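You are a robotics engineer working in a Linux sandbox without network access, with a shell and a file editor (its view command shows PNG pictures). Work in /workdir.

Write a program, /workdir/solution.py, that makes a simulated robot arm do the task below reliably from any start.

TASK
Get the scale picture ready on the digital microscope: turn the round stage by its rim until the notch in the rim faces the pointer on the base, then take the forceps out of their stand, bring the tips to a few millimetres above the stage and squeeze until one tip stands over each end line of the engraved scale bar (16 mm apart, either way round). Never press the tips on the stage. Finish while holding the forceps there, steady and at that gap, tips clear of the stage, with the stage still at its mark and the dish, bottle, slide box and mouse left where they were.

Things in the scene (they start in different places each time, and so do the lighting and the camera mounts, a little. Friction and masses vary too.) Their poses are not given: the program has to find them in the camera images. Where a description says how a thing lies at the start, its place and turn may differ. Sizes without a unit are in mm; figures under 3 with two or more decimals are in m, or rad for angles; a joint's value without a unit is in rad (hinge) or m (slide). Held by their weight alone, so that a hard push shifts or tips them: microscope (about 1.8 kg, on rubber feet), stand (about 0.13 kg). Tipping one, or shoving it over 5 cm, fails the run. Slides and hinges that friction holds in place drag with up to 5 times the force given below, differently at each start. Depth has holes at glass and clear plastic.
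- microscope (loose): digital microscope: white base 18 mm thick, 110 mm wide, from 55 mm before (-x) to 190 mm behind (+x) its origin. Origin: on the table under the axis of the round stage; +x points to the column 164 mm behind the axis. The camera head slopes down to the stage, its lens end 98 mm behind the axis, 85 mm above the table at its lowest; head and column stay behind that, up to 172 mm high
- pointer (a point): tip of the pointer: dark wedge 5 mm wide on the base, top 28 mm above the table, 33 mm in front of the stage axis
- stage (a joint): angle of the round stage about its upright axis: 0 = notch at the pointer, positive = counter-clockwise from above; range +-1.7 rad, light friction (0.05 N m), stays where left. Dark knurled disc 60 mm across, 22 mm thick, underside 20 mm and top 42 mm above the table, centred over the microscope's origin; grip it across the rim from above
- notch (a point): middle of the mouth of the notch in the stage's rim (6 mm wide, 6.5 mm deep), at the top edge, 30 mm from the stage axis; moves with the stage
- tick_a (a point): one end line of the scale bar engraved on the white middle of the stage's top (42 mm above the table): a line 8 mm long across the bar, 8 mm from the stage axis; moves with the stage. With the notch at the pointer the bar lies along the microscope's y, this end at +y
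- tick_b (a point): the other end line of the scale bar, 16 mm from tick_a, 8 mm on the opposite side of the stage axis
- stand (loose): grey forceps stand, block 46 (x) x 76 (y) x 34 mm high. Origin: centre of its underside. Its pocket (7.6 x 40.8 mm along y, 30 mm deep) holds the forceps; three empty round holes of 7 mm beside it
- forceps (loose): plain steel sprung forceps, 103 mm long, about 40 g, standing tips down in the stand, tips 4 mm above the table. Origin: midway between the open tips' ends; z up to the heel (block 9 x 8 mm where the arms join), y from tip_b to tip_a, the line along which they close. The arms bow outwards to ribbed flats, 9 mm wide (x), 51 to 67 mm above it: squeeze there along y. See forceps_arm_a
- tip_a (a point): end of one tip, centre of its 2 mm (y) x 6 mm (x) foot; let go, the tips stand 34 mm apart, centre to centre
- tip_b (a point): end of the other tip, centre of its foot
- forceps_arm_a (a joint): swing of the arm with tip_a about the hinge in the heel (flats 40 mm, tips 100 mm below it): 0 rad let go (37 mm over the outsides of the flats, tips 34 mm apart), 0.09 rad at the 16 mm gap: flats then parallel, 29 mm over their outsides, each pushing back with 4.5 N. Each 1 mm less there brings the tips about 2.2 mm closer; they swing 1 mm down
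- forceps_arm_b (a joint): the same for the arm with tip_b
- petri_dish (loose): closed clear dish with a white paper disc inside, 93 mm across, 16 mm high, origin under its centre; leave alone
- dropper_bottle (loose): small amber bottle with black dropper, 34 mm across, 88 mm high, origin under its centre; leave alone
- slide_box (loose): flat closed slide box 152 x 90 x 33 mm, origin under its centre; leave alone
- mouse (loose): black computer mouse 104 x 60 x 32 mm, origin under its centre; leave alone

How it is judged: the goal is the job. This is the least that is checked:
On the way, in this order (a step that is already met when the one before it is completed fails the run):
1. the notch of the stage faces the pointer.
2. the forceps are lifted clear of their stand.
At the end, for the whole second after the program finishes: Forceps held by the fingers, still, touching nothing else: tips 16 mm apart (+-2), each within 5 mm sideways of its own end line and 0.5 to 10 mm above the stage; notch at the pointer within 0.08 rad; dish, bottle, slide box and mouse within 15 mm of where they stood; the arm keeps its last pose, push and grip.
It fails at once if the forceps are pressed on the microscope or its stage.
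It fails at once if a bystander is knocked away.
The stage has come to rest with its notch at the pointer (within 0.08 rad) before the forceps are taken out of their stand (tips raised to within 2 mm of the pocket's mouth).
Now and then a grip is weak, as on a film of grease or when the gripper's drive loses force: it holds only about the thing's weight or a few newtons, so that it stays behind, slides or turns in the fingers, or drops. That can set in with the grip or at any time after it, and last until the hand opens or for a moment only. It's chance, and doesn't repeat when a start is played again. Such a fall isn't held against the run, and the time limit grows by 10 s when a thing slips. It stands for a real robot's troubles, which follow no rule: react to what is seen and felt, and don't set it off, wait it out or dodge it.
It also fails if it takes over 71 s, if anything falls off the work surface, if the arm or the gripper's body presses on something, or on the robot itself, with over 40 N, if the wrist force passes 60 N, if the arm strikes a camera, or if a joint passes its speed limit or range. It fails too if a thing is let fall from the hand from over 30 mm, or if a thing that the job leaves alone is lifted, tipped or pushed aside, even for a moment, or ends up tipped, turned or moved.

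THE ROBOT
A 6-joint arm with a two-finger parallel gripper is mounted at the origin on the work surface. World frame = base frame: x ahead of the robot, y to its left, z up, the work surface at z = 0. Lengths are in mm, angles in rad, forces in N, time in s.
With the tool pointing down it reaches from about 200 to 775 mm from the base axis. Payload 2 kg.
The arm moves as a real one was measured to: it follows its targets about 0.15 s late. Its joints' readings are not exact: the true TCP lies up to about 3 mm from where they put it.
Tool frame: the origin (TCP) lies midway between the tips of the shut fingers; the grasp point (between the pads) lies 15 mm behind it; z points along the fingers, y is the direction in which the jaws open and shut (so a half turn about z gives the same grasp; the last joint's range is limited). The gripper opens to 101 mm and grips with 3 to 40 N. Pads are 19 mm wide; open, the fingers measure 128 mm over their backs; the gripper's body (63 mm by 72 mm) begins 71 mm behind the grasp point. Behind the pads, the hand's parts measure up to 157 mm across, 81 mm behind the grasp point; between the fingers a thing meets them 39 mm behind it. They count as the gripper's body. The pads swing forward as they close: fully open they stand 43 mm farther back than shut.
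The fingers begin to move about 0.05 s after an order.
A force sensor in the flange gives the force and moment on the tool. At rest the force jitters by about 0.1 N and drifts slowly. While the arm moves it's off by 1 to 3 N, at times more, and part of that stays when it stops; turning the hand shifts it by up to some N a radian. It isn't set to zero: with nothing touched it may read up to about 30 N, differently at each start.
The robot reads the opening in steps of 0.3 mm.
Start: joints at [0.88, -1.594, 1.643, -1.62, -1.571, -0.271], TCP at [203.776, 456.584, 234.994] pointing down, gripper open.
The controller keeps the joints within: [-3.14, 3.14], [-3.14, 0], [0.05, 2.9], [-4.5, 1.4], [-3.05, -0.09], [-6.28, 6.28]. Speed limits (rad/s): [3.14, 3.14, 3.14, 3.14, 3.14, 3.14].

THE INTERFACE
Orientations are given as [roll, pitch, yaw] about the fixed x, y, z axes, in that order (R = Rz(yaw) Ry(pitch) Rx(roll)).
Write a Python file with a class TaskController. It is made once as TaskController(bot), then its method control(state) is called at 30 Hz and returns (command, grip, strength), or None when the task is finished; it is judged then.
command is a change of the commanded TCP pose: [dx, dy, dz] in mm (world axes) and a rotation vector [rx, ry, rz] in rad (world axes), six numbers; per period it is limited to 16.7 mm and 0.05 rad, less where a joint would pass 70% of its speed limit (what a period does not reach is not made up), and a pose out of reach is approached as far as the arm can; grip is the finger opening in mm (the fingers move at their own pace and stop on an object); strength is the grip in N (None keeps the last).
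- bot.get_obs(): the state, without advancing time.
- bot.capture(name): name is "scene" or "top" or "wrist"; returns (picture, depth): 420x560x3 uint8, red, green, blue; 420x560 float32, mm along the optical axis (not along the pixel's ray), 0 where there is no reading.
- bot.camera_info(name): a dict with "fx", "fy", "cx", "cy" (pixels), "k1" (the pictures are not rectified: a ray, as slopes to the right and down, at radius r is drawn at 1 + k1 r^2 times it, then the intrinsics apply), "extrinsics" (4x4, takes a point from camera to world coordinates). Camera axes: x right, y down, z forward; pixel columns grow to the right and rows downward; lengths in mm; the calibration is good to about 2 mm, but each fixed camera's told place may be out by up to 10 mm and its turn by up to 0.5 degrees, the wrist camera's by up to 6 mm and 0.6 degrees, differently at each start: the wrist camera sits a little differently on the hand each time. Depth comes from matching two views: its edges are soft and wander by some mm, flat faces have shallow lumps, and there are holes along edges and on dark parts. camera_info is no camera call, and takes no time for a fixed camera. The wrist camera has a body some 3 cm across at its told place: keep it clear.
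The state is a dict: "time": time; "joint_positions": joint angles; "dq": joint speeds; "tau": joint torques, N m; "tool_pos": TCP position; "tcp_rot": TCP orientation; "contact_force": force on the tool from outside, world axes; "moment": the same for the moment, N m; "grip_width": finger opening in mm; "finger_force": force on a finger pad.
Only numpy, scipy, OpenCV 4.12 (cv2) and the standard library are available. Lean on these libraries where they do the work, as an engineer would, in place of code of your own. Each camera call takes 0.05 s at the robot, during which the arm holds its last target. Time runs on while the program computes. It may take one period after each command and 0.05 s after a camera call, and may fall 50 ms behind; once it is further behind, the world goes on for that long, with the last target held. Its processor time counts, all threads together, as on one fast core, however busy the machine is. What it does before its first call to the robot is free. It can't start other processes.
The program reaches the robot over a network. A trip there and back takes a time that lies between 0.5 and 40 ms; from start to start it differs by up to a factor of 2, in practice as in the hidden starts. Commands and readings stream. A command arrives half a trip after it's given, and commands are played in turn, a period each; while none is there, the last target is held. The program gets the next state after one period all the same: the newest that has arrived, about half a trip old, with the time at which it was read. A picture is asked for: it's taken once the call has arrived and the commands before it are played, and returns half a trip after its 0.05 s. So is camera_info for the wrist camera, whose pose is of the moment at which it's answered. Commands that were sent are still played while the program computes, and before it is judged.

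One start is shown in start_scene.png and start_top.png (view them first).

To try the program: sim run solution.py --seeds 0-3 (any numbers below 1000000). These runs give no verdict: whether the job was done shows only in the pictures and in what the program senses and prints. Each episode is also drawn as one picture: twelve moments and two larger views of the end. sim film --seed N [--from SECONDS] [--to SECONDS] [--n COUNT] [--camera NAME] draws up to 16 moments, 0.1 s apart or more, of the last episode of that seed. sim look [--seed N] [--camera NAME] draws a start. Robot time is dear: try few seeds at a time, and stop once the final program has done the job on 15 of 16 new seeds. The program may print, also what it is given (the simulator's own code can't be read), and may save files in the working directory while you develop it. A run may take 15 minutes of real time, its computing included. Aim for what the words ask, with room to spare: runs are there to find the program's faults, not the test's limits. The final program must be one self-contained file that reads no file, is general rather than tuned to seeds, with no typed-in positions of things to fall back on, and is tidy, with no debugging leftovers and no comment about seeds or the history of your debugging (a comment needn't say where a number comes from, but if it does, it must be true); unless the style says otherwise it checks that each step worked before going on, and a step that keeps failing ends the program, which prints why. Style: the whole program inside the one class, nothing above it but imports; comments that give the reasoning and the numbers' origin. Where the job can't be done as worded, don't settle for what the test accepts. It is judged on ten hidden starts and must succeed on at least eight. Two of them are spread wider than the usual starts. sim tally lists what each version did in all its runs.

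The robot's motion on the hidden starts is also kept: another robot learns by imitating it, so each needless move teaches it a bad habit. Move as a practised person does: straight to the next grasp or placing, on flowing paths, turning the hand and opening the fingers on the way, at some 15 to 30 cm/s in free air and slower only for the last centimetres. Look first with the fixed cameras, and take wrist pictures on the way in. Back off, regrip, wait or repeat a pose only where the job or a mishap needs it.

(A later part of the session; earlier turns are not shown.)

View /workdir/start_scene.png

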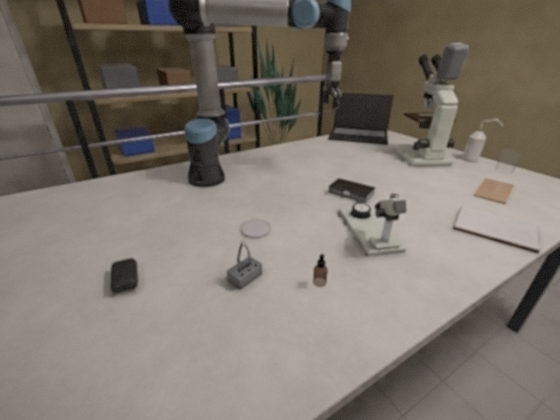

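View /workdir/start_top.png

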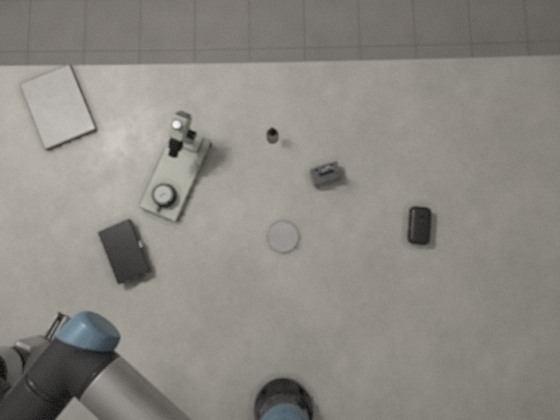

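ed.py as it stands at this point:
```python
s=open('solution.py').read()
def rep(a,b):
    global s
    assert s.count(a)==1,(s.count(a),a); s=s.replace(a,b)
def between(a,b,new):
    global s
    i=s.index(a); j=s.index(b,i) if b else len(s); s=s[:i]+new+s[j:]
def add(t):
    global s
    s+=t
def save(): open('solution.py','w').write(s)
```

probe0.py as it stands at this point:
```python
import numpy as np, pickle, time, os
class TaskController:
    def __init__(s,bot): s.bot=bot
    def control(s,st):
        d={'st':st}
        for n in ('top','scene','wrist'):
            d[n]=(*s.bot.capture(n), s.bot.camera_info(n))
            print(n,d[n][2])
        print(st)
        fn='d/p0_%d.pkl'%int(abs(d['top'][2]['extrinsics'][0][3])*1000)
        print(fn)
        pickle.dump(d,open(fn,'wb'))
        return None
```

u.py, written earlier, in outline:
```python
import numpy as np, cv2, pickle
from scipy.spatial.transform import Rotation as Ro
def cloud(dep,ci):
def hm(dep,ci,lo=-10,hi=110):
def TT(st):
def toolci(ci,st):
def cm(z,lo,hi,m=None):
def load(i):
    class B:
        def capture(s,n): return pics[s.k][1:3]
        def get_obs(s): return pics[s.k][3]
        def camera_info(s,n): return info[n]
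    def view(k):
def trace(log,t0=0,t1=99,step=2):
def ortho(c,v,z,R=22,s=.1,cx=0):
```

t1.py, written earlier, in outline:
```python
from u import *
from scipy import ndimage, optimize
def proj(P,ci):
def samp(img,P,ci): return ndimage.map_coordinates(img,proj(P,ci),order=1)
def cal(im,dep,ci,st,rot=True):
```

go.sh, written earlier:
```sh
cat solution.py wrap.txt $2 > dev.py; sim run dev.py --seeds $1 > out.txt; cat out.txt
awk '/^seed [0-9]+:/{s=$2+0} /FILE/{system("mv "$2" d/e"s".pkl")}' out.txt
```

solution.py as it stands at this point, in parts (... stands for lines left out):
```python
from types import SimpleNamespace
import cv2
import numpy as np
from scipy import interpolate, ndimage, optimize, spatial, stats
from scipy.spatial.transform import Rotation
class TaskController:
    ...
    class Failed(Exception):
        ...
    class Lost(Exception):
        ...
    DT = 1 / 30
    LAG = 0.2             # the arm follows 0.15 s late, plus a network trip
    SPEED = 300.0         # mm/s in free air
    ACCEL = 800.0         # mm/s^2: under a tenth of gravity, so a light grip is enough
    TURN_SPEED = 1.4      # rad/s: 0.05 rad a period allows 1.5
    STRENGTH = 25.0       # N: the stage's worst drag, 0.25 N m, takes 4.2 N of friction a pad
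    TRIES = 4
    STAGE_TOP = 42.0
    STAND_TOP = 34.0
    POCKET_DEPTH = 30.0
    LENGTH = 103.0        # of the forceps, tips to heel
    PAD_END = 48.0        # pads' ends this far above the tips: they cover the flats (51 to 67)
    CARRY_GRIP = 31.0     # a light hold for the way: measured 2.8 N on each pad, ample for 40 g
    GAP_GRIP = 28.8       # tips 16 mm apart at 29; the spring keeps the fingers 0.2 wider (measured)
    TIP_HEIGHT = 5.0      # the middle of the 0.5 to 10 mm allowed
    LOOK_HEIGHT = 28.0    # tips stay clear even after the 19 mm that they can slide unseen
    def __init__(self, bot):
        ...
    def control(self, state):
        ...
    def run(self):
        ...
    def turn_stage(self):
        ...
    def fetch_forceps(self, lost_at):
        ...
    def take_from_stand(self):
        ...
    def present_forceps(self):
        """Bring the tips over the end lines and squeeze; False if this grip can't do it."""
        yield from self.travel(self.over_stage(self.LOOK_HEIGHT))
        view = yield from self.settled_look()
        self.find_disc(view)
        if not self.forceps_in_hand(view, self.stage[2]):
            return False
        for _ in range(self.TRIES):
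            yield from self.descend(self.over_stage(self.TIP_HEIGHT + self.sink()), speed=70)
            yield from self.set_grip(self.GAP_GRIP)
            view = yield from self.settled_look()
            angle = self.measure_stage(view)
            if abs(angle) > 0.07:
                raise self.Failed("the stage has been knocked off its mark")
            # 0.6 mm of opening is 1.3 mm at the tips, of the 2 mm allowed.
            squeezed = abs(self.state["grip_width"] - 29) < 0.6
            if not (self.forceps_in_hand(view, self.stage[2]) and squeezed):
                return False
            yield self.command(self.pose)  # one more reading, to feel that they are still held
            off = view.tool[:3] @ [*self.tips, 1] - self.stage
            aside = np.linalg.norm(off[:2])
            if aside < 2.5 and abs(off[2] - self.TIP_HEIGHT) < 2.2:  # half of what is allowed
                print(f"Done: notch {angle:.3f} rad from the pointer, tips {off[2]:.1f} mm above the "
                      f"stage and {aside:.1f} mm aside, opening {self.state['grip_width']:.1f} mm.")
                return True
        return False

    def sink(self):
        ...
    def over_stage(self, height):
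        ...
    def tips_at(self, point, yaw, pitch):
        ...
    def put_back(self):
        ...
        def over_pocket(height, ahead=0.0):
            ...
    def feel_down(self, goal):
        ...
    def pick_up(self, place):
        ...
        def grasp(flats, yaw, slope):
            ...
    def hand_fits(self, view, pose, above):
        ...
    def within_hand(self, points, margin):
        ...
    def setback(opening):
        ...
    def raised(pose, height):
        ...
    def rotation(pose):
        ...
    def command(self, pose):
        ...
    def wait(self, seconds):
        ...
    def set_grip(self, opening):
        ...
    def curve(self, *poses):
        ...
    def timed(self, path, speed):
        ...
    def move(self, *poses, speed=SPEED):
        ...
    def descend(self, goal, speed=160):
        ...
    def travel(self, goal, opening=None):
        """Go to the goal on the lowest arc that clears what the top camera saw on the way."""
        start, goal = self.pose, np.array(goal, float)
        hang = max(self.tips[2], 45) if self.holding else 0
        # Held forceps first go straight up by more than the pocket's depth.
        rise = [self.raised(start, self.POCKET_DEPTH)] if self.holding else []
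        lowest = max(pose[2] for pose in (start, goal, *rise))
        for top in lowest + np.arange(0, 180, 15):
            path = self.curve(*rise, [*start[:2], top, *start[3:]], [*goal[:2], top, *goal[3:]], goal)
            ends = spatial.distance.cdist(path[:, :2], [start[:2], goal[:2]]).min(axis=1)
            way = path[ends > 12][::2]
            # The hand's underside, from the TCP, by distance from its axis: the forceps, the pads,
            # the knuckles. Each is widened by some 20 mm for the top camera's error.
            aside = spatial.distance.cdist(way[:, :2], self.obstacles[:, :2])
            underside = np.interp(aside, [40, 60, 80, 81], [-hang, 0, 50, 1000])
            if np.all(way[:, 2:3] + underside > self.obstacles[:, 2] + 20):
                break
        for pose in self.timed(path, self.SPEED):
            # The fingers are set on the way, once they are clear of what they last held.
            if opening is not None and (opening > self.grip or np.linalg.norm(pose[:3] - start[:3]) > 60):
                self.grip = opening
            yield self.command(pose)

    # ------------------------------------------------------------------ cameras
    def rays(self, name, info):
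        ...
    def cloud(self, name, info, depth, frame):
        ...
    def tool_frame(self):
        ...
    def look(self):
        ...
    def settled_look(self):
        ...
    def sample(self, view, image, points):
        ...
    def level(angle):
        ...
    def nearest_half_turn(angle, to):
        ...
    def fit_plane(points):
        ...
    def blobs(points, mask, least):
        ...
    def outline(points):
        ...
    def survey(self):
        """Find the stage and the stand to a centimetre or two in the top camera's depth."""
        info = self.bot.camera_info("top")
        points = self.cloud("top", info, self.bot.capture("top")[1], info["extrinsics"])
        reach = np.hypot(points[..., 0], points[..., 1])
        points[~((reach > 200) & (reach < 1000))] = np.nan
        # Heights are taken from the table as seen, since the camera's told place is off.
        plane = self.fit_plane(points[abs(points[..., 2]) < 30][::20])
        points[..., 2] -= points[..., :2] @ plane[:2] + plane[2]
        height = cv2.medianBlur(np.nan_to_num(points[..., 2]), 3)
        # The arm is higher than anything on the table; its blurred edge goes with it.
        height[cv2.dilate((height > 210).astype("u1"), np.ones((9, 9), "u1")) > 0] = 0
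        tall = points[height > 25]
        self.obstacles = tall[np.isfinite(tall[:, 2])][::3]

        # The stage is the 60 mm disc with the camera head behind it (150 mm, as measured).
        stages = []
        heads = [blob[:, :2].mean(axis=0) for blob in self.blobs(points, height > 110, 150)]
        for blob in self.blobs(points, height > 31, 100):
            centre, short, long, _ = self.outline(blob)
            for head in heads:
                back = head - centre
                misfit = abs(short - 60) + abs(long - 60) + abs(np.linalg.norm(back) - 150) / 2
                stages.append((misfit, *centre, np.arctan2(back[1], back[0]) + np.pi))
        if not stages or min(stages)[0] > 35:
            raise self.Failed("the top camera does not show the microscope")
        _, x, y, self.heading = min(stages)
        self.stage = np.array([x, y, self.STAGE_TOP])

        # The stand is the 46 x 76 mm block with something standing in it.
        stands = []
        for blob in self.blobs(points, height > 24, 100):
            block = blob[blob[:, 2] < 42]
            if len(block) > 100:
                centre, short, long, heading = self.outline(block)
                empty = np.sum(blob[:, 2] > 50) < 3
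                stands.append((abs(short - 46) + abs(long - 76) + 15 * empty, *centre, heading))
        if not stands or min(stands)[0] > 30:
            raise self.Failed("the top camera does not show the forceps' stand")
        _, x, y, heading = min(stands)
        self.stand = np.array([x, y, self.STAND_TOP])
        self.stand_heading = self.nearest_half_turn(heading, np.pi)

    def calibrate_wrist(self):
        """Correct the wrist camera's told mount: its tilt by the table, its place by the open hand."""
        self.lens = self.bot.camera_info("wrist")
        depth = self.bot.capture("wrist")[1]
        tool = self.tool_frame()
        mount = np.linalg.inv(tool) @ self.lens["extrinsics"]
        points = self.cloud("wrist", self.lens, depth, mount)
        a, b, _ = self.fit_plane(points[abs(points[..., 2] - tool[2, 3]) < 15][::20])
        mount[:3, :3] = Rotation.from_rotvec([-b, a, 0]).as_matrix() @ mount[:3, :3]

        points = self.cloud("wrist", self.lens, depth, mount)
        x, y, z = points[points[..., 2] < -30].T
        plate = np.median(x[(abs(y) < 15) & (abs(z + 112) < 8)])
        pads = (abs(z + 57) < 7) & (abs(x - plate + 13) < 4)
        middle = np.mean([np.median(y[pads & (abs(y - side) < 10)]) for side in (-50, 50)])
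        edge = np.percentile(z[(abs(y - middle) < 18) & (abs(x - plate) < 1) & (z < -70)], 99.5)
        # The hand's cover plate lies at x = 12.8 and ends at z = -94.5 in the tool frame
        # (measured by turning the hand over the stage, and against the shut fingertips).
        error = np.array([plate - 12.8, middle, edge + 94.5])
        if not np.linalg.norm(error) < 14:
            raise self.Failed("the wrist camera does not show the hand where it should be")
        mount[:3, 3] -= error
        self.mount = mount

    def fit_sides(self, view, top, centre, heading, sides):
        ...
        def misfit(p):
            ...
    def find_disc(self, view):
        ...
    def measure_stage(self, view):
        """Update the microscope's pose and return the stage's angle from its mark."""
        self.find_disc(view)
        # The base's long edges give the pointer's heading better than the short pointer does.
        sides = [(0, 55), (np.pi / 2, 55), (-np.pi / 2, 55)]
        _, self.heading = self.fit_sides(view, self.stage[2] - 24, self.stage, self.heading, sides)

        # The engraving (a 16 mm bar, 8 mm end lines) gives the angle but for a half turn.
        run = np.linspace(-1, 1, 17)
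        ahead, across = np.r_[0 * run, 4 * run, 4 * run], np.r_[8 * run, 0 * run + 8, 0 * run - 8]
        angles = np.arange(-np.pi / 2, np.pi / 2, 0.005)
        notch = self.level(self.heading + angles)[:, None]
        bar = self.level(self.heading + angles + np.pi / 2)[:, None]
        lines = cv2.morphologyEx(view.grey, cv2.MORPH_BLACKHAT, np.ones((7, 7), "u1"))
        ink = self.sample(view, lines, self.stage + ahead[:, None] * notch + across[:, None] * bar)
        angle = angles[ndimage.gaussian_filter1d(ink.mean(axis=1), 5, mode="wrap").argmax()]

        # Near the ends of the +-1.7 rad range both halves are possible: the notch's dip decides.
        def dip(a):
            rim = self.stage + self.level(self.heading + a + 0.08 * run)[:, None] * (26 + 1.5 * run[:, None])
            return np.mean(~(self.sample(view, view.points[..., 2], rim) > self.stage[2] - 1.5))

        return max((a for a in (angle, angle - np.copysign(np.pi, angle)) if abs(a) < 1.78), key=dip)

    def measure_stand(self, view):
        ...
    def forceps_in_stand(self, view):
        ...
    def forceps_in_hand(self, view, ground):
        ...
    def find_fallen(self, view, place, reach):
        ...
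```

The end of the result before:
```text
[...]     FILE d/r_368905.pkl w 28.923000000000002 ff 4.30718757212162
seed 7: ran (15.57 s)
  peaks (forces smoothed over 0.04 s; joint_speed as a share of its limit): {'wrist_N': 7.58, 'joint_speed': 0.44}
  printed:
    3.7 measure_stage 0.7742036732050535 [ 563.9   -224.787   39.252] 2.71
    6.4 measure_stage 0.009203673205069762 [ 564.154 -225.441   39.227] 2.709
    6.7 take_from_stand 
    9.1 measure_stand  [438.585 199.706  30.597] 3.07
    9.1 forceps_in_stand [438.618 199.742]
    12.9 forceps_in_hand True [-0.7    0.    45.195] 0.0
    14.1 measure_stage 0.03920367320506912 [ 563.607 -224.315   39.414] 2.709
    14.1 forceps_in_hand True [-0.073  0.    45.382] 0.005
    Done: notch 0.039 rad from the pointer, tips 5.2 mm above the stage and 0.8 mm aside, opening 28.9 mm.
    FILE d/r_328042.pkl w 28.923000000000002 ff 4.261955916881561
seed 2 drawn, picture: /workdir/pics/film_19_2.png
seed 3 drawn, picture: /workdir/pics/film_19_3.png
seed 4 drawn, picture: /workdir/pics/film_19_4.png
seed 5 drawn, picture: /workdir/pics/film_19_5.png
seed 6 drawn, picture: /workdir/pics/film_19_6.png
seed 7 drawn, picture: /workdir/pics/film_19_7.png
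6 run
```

```bash
cd /workdir; sim film --seed 3 --from 7.0 --to 8.6 --n 9 --camera scene | tee o2.txt; cp $(grep -o '/workdir/.*png' o2.txt) b.png
```

View /workdir/pics/film_19_3.png

View /workdir/b.png

```text
picture: /workdir/pics/part_0_3.png
```

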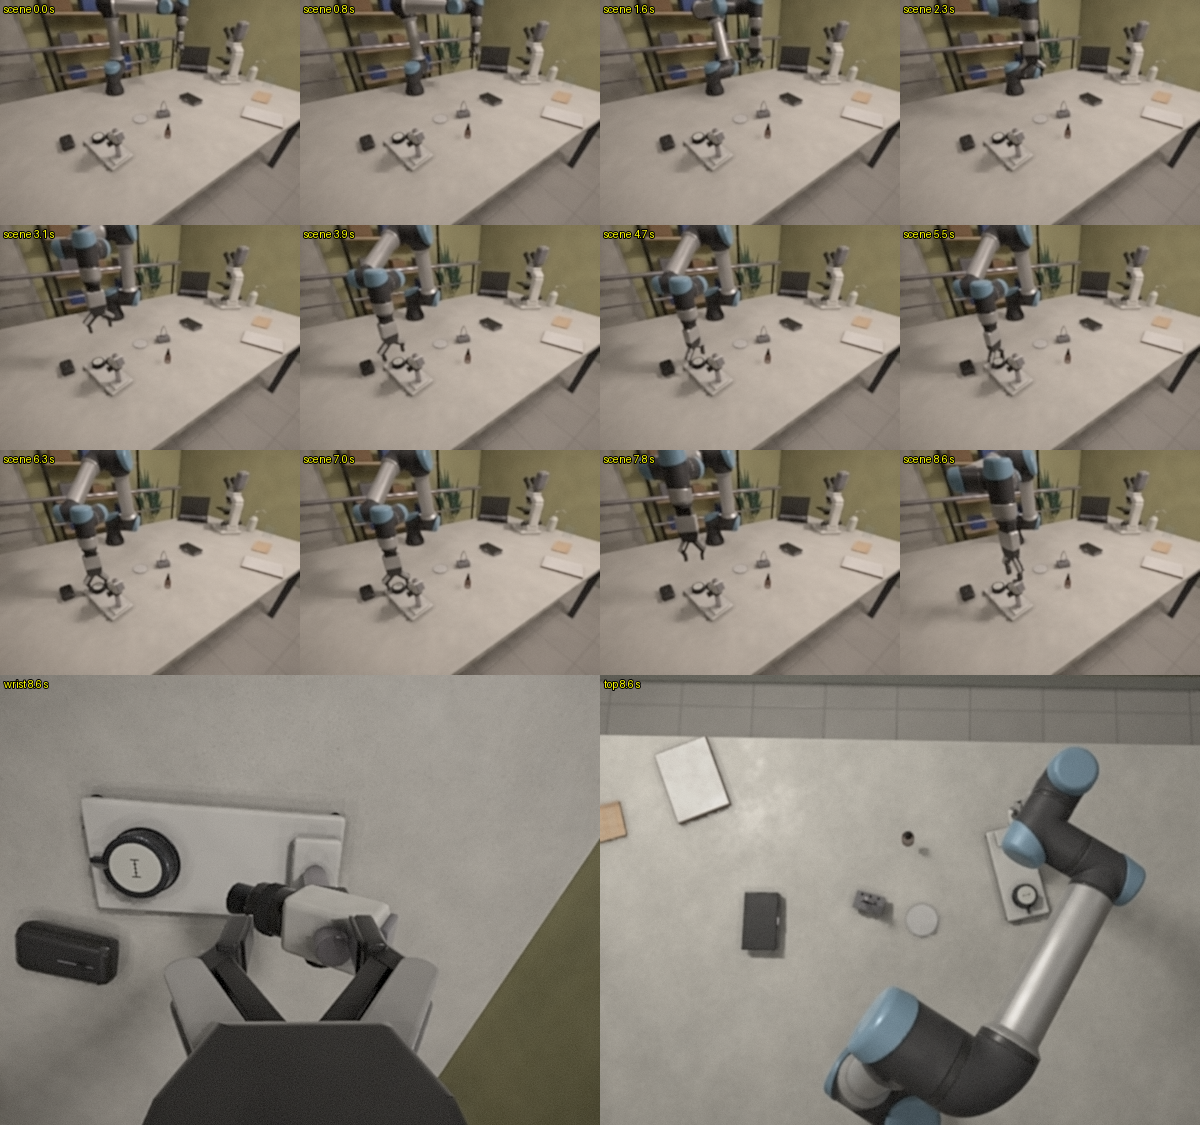

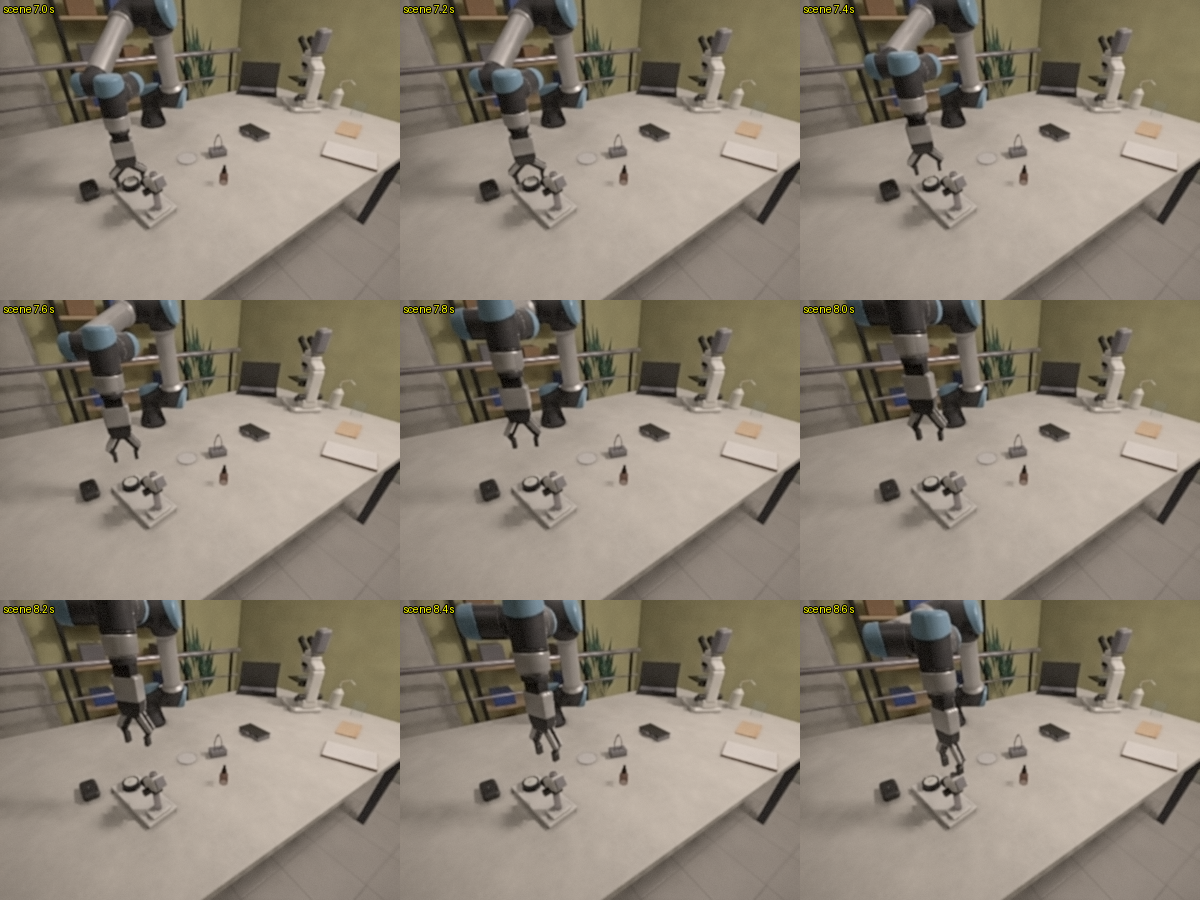

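```bash
cd /workdir; cat > e3.py <<'E'
from ed import *
between("        # The stand is the 46","        if not stands or",'''        # The stand is the 46 x 76 mm block with something standing in it. The column's foot
        # looks much the same, so the microscope's base is left out.
        offset = points - self.stage
        on_base = ((abs(offset @ self.level(self.heading) + 67.5) < 135)
                   & (abs(offset @ self.level(self.heading + np.pi / 2)) < 64))
        stands = []
        for blob in self.blobs(points, (height > 22) & ~on_base, 100):
            block = blob[blob[:, 2] < 42]
            if len(block) > 100:
                centre, short, long, heading = self.outline(block)
                empty = np.sum(blob[:, 2] > 50) < 3
                stands.append((abs(short - 46) + abs(long - 76) + 20 * empty, *centre, heading))
''')
rep("min(stands)[0] > 30","min(stands)[0] > 35")
between("        for top in lowest +","        for pose in self.timed(path, self.SPEED)",'''        arcs = []
        for top in lowest + np.arange(0, 180, 15):
            path = self.curve(*rise, [*start[:2], top, *start[3:]], [*goal[:2], top, *goal[3:]], goal)
            way = path[np.linalg.norm(path[:, :2] - start[:2], axis=1) > 12][::-2]
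            # The hand's underside, from the TCP, by distance from its axis: the forceps, the pads,
            # the knuckles. Each is widened by some 20 mm for the top camera's error.
            aside = spatial.distance.cdist(way[:, :2], self.obstacles[:, :2])
            underside = way[:, 2:3] + np.interp(aside, [40, 60, 80, 81], [-hang, 0, 50, 1000])
            arcs.append((np.min(underside - self.obstacles[:, 2], initial=20), path))
            if arcs[-1][0] >= 20:
                break
        # Where the goal itself leaves under 20 mm, a higher arc gains nothing.
        most = max(room for room, _ in arcs)
        if most < 0:
            raise self.Failed("there is no clear way to the next pose")
        path = next(path for room, path in arcs if room > most - 1)
''')
rep('''        self.find_disc(view)
        if not self.forceps_in_hand''','''        angle = self.measure_stage(view)  # now, while the tips don't yet cover the engraving
        if abs(angle) > 0.08:
            raise self.Failed("the stage has been knocked off its mark")
        if not self.forceps_in_hand''')
rep('''            angle = self.measure_stage(view)
            if abs(angle) > 0.07:
                raise self.Failed("the stage has been knocked off its mark")
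''','''            self.find_disc(view)
''')
save()
E
python3 e3.py; sed -i '/print(n,d/d;/print(st)/d' probe0.py; sim run probe0.py --seeds 100-129 | tail -1
cat > t2.py <<'E'
from u import *
import glob
src=open('solution.py').read().replace("        _, x, y, heading = min(stands)","        print(np.sort([s[0] for s in stages])[:2],np.sort([s[0] for s in stands])[:2],end=' ')\n        _, x, y, heading = min(stands)").replace("        mount[:3, 3] -= error","        print(error.round(1),end=' ');mount[:3, 3] -= error")
exec(src);ims=[]
for f in sorted(glob.glob('d/s?.pkl')+glob.glob('d/p0*')):
    d=pickle.load(open(f,'rb'))
    class B:
        def capture(s,n):return d[n][:2]
        def camera_info(s,n):return d[n][2]
        def get_obs(s):return d['st']
    c=TaskController(B())
    try: c.survey();c.calibrate_wrist()
    except Exception as e: print('FAIL',f,e);continue
    print(c.stage[:2].round(),round(c.heading-np.pi,2),c.stand[:2].round(),round(c.stand_heading-np.pi,2),len(c.obstacles))
    from t1 import proj
    im=d['top'][0][...,::-1].copy()
    for p,h in((c.stage,c.heading),(c.stand,c.stand_heading)):
        a,b=[tuple(int(x) for x in proj(q,d['top'][2])[::-1]) for q in (p,p+60*c.level(h))];cv2.line(im,a,b,(0,0,255),2)
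    ims.append(cv2.resize(im[60:320,70:490],None,fx=.66,fy=.66))
while len(ims)%6: ims.append(0*ims[0])
cv2.imwrite('a.png',np.vstack([np.hstack(ims[i:i+6]) for i in range(0,len(ims),6)]))
E
python3 t2.py
```

View /workdir/a.png

```text
30 run
[ 11.48  100.092] [ 2.988 46.977] [1.9 1.4 4.9] [ 414. -168.] -0.01 [405. 150.] -0.31 1490
[  5.605 126.641] [ 6.342 53.126] [ 1.6  4.9 -1.3] [533. 149.] -0.19 [ 514. -244.] -0.61 1449
[10.198 98.486] [ 2.663 56.183] [0.1 3.5 1.4] [434. 138.] 0.04 [ 522. -125.] 0.59 1375
[  2.808 104.023] [ 5.098 49.068] [-1.2  2.6  2.4] [494.  44.] -0.15 [ 480. -243.] -0.41 1327
[  9.839 115.688] [ 6.857 55.14 ] [ 1.2  2.7 -1.7] [ 644. -293.] 0.01 [641. 239.] -0.38 1447
[  5.02  140.121] [ 7.612 53.341] [ 2.   6.9 -1.3] [567. 206.] -0.34 [ 534. -178.] 0.09 1467
[  4.913 111.576] [ 6.231 50.793] [ 4.5  5.  -2.2] [453. 156.] 0.31 [428. -69.] -0.07 1409
[  5.59  124.598] [ 2.996 57.24 ] [-2.5  1.6 -3.8] [ 552. -230.] 0.17 [509. 155.] 0.18 1411
[  4.617 140.363] [ 7.242 56.069] [ 2.3 -0.   5.1] [535. 164.] -0.66 [ 431. -244.] 0.17 1429
[  3.544 142.348] [ 4.894 54.183] [ 1.9  3.9 -0.7] [646. 269.] -0.31 [ 454. -121.] 0.3 1449
[  5.835 105.117] [ 3.438 51.226] [-0.6  1.6 -2.5] [ 531. -179.] 0.02 [539. 183.] 0.2 1525
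[ 1.768 93.265] [ 2.665 54.255] [ 5.9  0.7 -0.1] [444. 224.] 0.21 [625. -34.] -0.27 1394
[10.139 78.817] [11.388 55.237] [ 2.2 -1.   2.2] [ 433. -183.] -0.03 [628. 227.] 0.64 1452
[12.098 87.898] [ 8.698 52.236] [ 2.1  6.1 -1.2] [ 436. -204.] -0.22 [401. 323.] 0.07 1399
[ 11.543 153.394] [ 4.796 46.906] [-1.1 -1.5 -0.5] [475. 153.] 0.37 [ 537. -200.] 0.41 1316
[ 9.645 97.843] [ 5.699 56.708] [-0.1  0.7 -2.7] [ 562. -210.] -0.17 [579. 109.] -0.12 1378
[ 10.697 126.108] [ 7.696 55.087] [-1.6  0.5  1.7] [456. 279.] 0.37 [ 567. -250.] 0.43 1451
[  3.922 119.68 ] [ 6.408 50.59 ] [-1.4  3.7  0.4] [ 585. -281.] 0.48 [515. 123.] -0.26 1529
[ 10.52  138.529] [ 3.15  54.657] [ 1.  -1.5  0.9] [476. 113.] -0.18 [ 394. -286.] -0.45 1379
[  8.089 114.819] [ 4.977 52.664] [2.5 0.9 4.7] [487. 245.] -0.36 [ 611. -129.] 0.5 1531
[  4.65  161.975] [ 4.02  54.322] [-2.9  0.4 -1.1] [540. 106.] -0.04 [ 626. -306.] 0.3 1406
[  2.697 158.618] [ 4.402 51.089] [-3.5  0.8  2.1] [650. 194.] -0.52 [ 408. -273.] 0.63 1467
[15.005 72.944] [ 7.407 53.891] [-2.2 -0.7 -2. ] [441. 128.] -0.59 [ 471. -160.] 0.18 1417
[  5.839 125.143] [ 3.033 60.513] [-1.9  1.5  2.4] [ 622. -270.] -0.38 [510.  43.] 0.01 1529
[  7.578 143.113] [ 6.322 50.399] [-0.7 -1.   1.8] [ 635. -242.] -0.1 [567. 246.] 0.36 1418
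[  3.749 122.789] [ 2.863 53.956] [-3.7  2.2 -2.7] [575. 255.] -0.39 [ 619. -123.] -0.13 1515
[ 11.231 118.854] [ 4.254 49.319] [ 5.  -2.1  0.6] [465. 175.] 0.08 [ 553. -132.] 0.13 1442
[  8.513 124.11 ] [ 5.809 47.272] [-1.4  2.6 -1.3] [462. 231.] -0.06 [ 448. -333.] 0.18 1376
[15.969 45.826] [ 5.69  59.553] [ 5.   5.  -0.3] [ 387. -269.] -0.14 [442. 166.] 0.31 1484
[  3.008 112.314] [12.283 51.125] [-4.1  1.7  1. ] [ 456. -135.] 0.48 [626. 307.] 0.47 1482
[ 7.056 69.063] [ 3.841 44.977] [-1.8  4.4 -2.2] [489. 197.] -0.4 [535. -65.] 0.76 1459
[ 8.285 65.224] [ 7.215 54.768] [-0.7 -2.3 -1.4] [ 478. -175.] -0.1 [520. 351.] -0.37 1434
[  8.756 131.974] [ 4.789 44.916] [-3.6  1.9  0.1] [506. 257.] -0.2 [ 552. -197.] -0.48 1369
[ 10.504 113.803] [ 6.016 50.576] [ 1.8  2.1 -2.6] [ 515. -291.] 0.3 [489. 115.] -0.27 1443
[  6.821 104.066] [ 8.111 53.456] [2.3 1.7 3.9] [536. 127.] -0.23 [ 609. -207.] -0.14 1380
[ 4.803 87.645] [ 7.476 52.424] [4.8 2.8 2.4] [ 530. -258.] -0.32 [491. 297.] -0.42 1469
```

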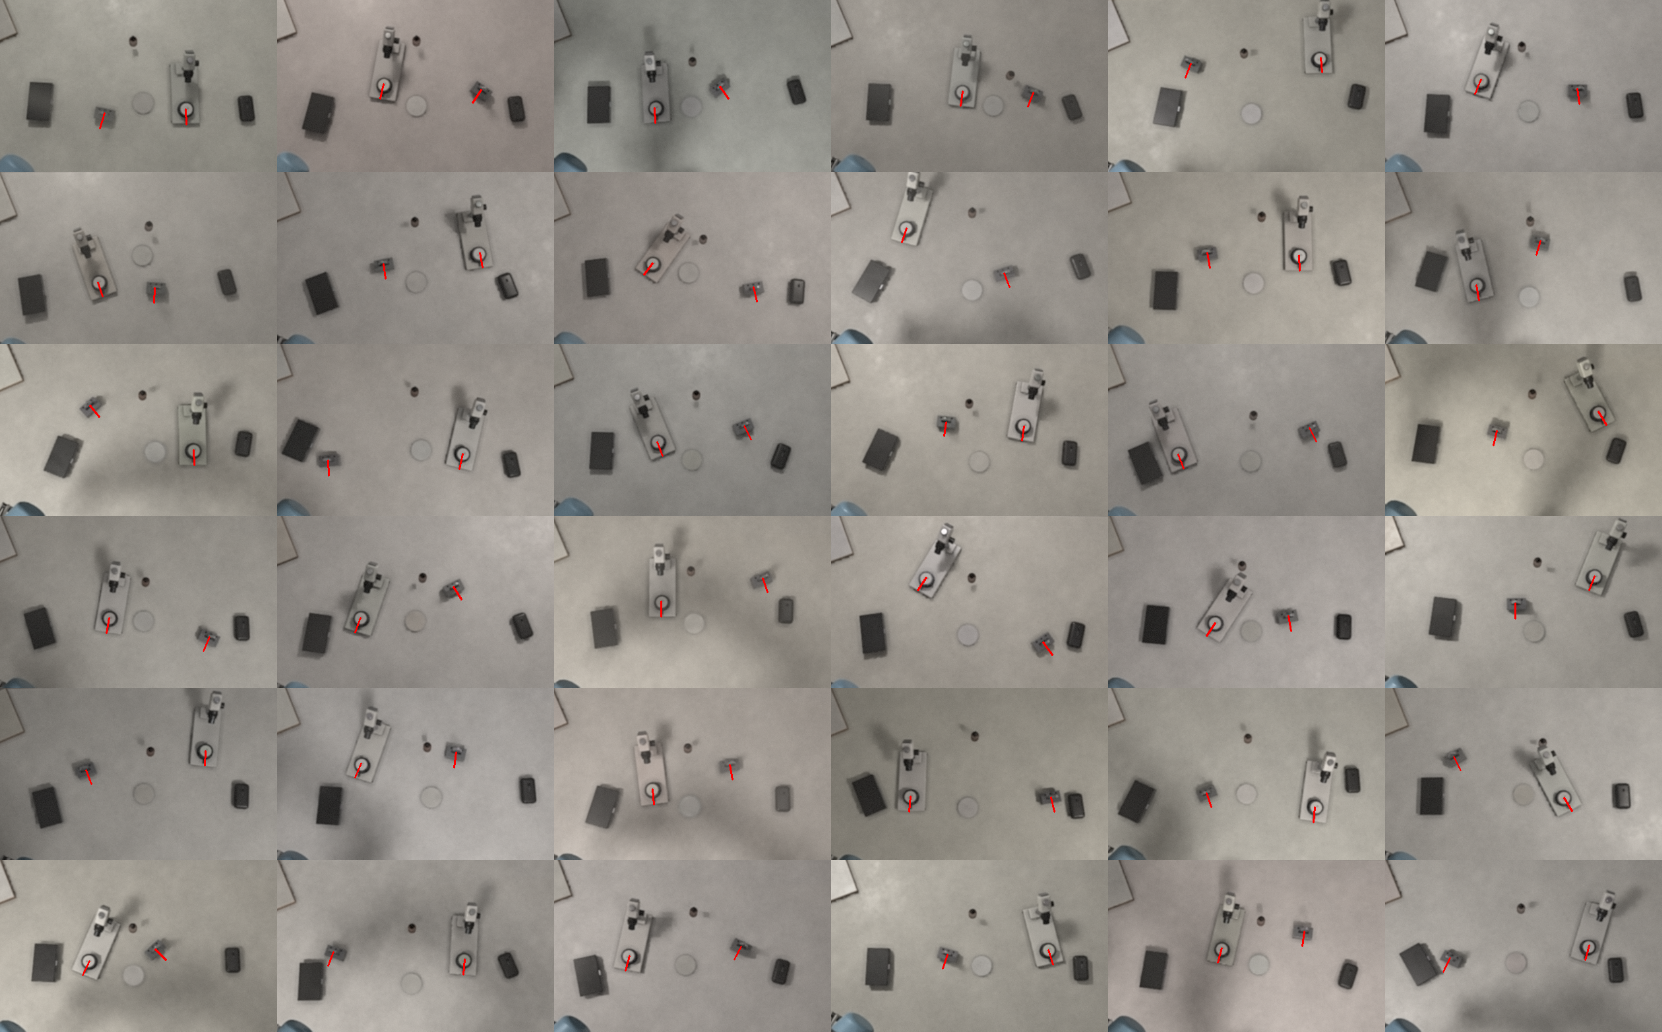

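```bash
cd /workdir; cat > e4.py <<'E'
from ed import *
rep('''        for blob in self.blobs(points, (height > 22) & ~on_base, 100):
''','''        # The higher cut parts the stand from a close neighbour that the soft depth joins to it.
        for blob in [b for cut in (22, 28) for b in self.blobs(points, (height > cut) & ~on_base, 100)]:
''')
save()
E
python3 e4.py
cat > inj_drop.txt <<'E'
_T=TaskController
class TaskController(_T):
    k=0
    def control(s,st):
        r=super().control(st)
        if r and (s.holding or s.k) and s.k<8:
            f=np.linalg.norm(st['tool_pos'][:2]-s.stand[:2])/np.linalg.norm(s.stage[:2]-s.stand[:2])
            if s.k or f>0.05+0.85*(s.stand[0]*7%1): s.k+=1; r=(r[0],40,r[2]); s.k==1 and print('DROP',f,st['tool_pos'])
        return r
    def find_fallen(s,*a):
        r=super().find_fallen(*a);print(s.dbg[0],a[1:]);return r
E
cat > inj_back.txt <<'E'
_T=TaskController
class TaskController(_T):
    k=0
    def control(s,st):
        r=super().control(st)
        if s.holding and s.k==0: s.k=1
        if s.k==1 and not s.holding: s.k=2
        if r and s.k==1: r=(r[0],r[1],3.0)
        return r
E
bash go.sh 3 inj_back.txt; bash go.sh 8-10 inj_drop.txt
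```

```text
seed 3: ran (27.45 s)
  peaks (forces smoothed over 0.04 s; joint_speed as a share of its limit): {'wrist_N': 6.85, 'joint_speed': 0.53}
  printed:
    3.9 measure_stage 0.8842036732050511 [ 513.964 -280.996   39.118] 3.381
    6.5 measure_stage 0.004203673205069869 [ 514.445 -281.408   39.103] 3.378
    6.8 take_from_stand 
    9.1 measure_stand  [487.816 123.927  30.51 ] 2.879
    9.1 forceps_in_stand [487.682 123.947]
    12.7 measure_stage 0.004203673205069869 [ 513.23  -280.677   39.151] 3.379
    12.7 forceps_in_hand True [-0.474  0.    45.266] 0.005
    14.0 forceps_in_hand True [-0.7    0.    45.341] 0.0
    The grip on the forceps is not sound: standing them up for a new one.
    14.0 put_back 
    16.2 measure_stand  [487.68  123.838  30.347] 2.872
    16.2 forceps_in_hand True [-0.473  0.    45.361] 0.005
    20.3 take_from_stand 
    21.2 measure_stand  [487.88  124.003  30.536] 2.88
    21.2 forceps_in_stand [487.575 124.207]
    24.8 measure_stage -0.0007963267949300246 [ 513.28  -280.629   39.184] 3.381
    24.8 forceps_in_hand True [-0.273  0.    45.331] 0.005
    26.0 forceps_in_hand True [ 0.155  0.    45.543] 0.01
    Done: notch -0.001 rad from the pointer, tips 5.3 mm above the stage and 0.6 mm aside, opening 28.9 mm.
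    FILE d/r_358342.pkl w 28.923000000000002 ff 4.266012981534004
seed 3 drawn, picture: /workdir/pics/film_50_3.png
1 run
seed 8: ran (13.82 s, 0.05 s of it while the program computed)
  peaks (forces smoothed over 0.04 s; joint_speed as a share of its limit): {'wrist_N': 10.46, 'joint_speed': 0.52}
  printed:
    3.0 measure_stage 0.5892036732050574 [385.015 319.602  38.707] 3.739
    5.4 measure_stage 0.004203673205069869 [385.555 319.576  38.877] 3.737
    5.7 take_from_stand 
    8.3 measure_stand  [ 525.766 -150.619   29.366] 3.378
    8.3 forceps_in_stand [ 525.881 -151.027]
    DROP 0.37400097078397876 [473.912  25.408 110.821]
    The forceps slipped out of the fingers.
    11.3 pick_up 
    Traceback (most recent call last):
      File "/workdir/dev.py", line 688, in control
        try: r=super().control(st)
               ~~~~~~~~~~~~~~~^^^^
      File "/workdir/dev.py", line 53, in control
        return next(self.job, None)
      File "/workdir/dev.py", line 68, in run
        yield from self.fetch_forceps(lost_at)
      File "/workdir/dev.py", line 105, in fetch_forceps
        yield from self.pick_up(self.stand if lost_at is None else lost_at)
      File "/workdir/dev.py", line 211, in pick_up
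        found = self.find_fallen((yield from self.settled_look()), spot, 240)
      File "/workdir/dev.py", line 716, in find_fallen
        r=super().find_fallen(*a);print(s.dbg[0],a[1:]);return r
      File "/workdir/dev.py", line 701, in g
        r=f(s,*a,**k); print('%.1f'%s.state['time'],n,'' if r is None or hasattr(r,'send') else r,*[np.round(getattr(s,x),3) for x in attrs]); return r
      File "/workdir/dev.py", line 657, in find_fallen
        _, score, _, corner = cv2.minMaxLoc(cv2.matchTemplate(ridges, shape, cv2.TM_CCORR))
                                            ~~~~~~~~~~~~~~~~~^^^^^^^^^^^^^^^^^^^^^^^^^^^^^
    cv2.error: OpenCV(4.12.0) /io/opencv/modules/imgproc/src/templmatch.cpp:1168: error: (-215:Assertion failed) (depth == CV_8U || depth == CV_32F) && type == _templ.type() && _img.dims() <= 2 in function 'matchTemplate'
    
    
    FILE d/r_363257.pkl w 79.927 ff 0.0
seed 9: ran (14.07 s)
  peaks (forces smoothed over 0.04 s; joint_speed as a share of its limit): {'wrist_N': 7.08, 'joint_speed': 0.45}
  printed:
    3.9 measure_stage 1.074203673205047 [ 631.465 -223.081   39.514] 3.001
    6.8 measure_stage -0.0007963267949300246 [ 631.833 -223.8     39.213] 3.0
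    7.1 take_from_stand 
    9.1 measure_stand  [461.446  72.31   31.364] 3.08
    9.1 forceps_in_stand [461.569  71.992]
    DROP 0.15780908996948362 [488.958  25.946 107.101]
    The forceps slipped out of the fingers.
    11.7 pick_up 
    Traceback (most recent call last):
      File "/workdir/dev.py", line 688, in control
        try: r=super().control(st)
               ~~~~~~~~~~~~~~~^^^^
      File "/workdir/dev.py", line 53, in control
        return next(self.job, None)
      File "/workdir/dev.py", line 68, in run
        yield from self.fetch_forceps(lost_at)
      File "/workdir/dev.py", line 105, in fetch_forceps
        yield from self.pick_up(self.stand if lost_at is None else lost_at)
      File "/workdir/dev.py", line 211, in pick_up
        found = self.find_fallen((yield from self.settled_look()), spot, 240)
      File "/workdir/dev.py", line 716, in find_fallen
        r=super().find_fallen(*a);print(s.dbg[0],a[1:]);return r
      File "/workdir/dev.py", line 701, in g
        r=f(s,*a,**k); print('%.1f'%s.state['time'],n,'' if r is None or hasattr(r,'send') else r,*[np.round(getattr(s,x),3) for x in attrs]); return r
      File "/workdir/dev.py", line 657, in find_fallen
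        _, score, _, corner = cv2.minMaxLoc(cv2.matchTemplate(ridges, shape, cv2.TM_CCORR))
                                            ~~~~~~~~~~~~~~~~~^^^^^^^^^^^^^^^^^^^^^^^^^^^^^
    cv2.error: OpenCV(4.12.0) /io/opencv/modules/imgproc/src/templmatch.cpp:1168: error: (-215:Assertion failed) (depth == CV_8U || depth == CV_32F) && type == _templ.type() && _img.dims() <= 2 in function 'matchTemplate'
    
    
    FILE d/r_345817.pkl w 79.927 ff 0.0
seed 10: ran (14.57 s)
  peaks (forces smoothed over 0.04 s; joint_speed as a share of its limit): {'wrist_N': 9.44, 'joint_speed': 0.59}
  printed:
    2.7 measure_stage 1.0142036732050483 [515.298 180.848  39.335] 3.263
    5.7 measure_stage 0.009203673205069762 [515.808 180.432  39.181] 3.261
    5.9 take_from_stand 
    8.5 measure_stand  [ 415.831 -312.733   30.747] 3.059
    8.5 forceps_in_stand [ 415.921 -312.884]
    DROP 0.7563016795801127 [492.138  60.107 111.656]
    The forceps slipped out of the fingers.
    12.2 pick_up 
    Traceback (most recent call last):
      File "/workdir/dev.py", line 688, in control
        try: r=super().control(st)
               ~~~~~~~~~~~~~~~^^^^
      File "/workdir/dev.py", line 53, in control
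        return next(self.job, None)
      File "/workdir/dev.py", line 68, in run
        yield from self.fetch_forceps(lost_at)
      File "/workdir/dev.py", line 105, in fetch_forceps
        yield from self.pick_up(self.stand if lost_at is None else lost_at)
      File "/workdir/dev.py", line 211, in pick_up
        found = self.find_fallen((yield from self.settled_look()), spot, 240)
      File "/workdir/dev.py", line 716, in find_fallen
        r=super().find_fallen(*a);print(s.dbg[0],a[1:]);return r
      File "/workdir/dev.py", line 701, in g
        r=f(s,*a,**k); print('%.1f'%s.state['time'],n,'' if r is None or hasattr(r,'send') else r,*[np.round(getattr(s,x),3) for x in attrs]); return r
      File "/workdir/dev.py", line 657, in find_fallen
        _, score, _, corner = cv2.minMaxLoc(cv2.matchTemplate(ridges, shape, cv2.TM_CCORR))
                                            ~~~~~~~~~~~~~~~~~^^^^^^^^^^^^^^^^^^^^^^^^^^^^^
    cv2.error: OpenCV(4.12.0) /io/opencv/modules/imgproc/src/templmatch.cpp:1168: error: (-215:Assertion failed) (depth == CV_8U || depth == CV_32F) && type == _templ.type() && _img.dims() <= 2 in function 'matchTemplate'
    
    
    FILE d/r_370100.pkl w 79.927 ff 0.0
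seed 8 drawn, picture: /workdir/pics/film_53_8.png
seed 9 drawn, picture: /workdir/pics/film_53_9.png
seed 10 drawn, picture: /workdir/pics/film_53_10.png
3 run
```

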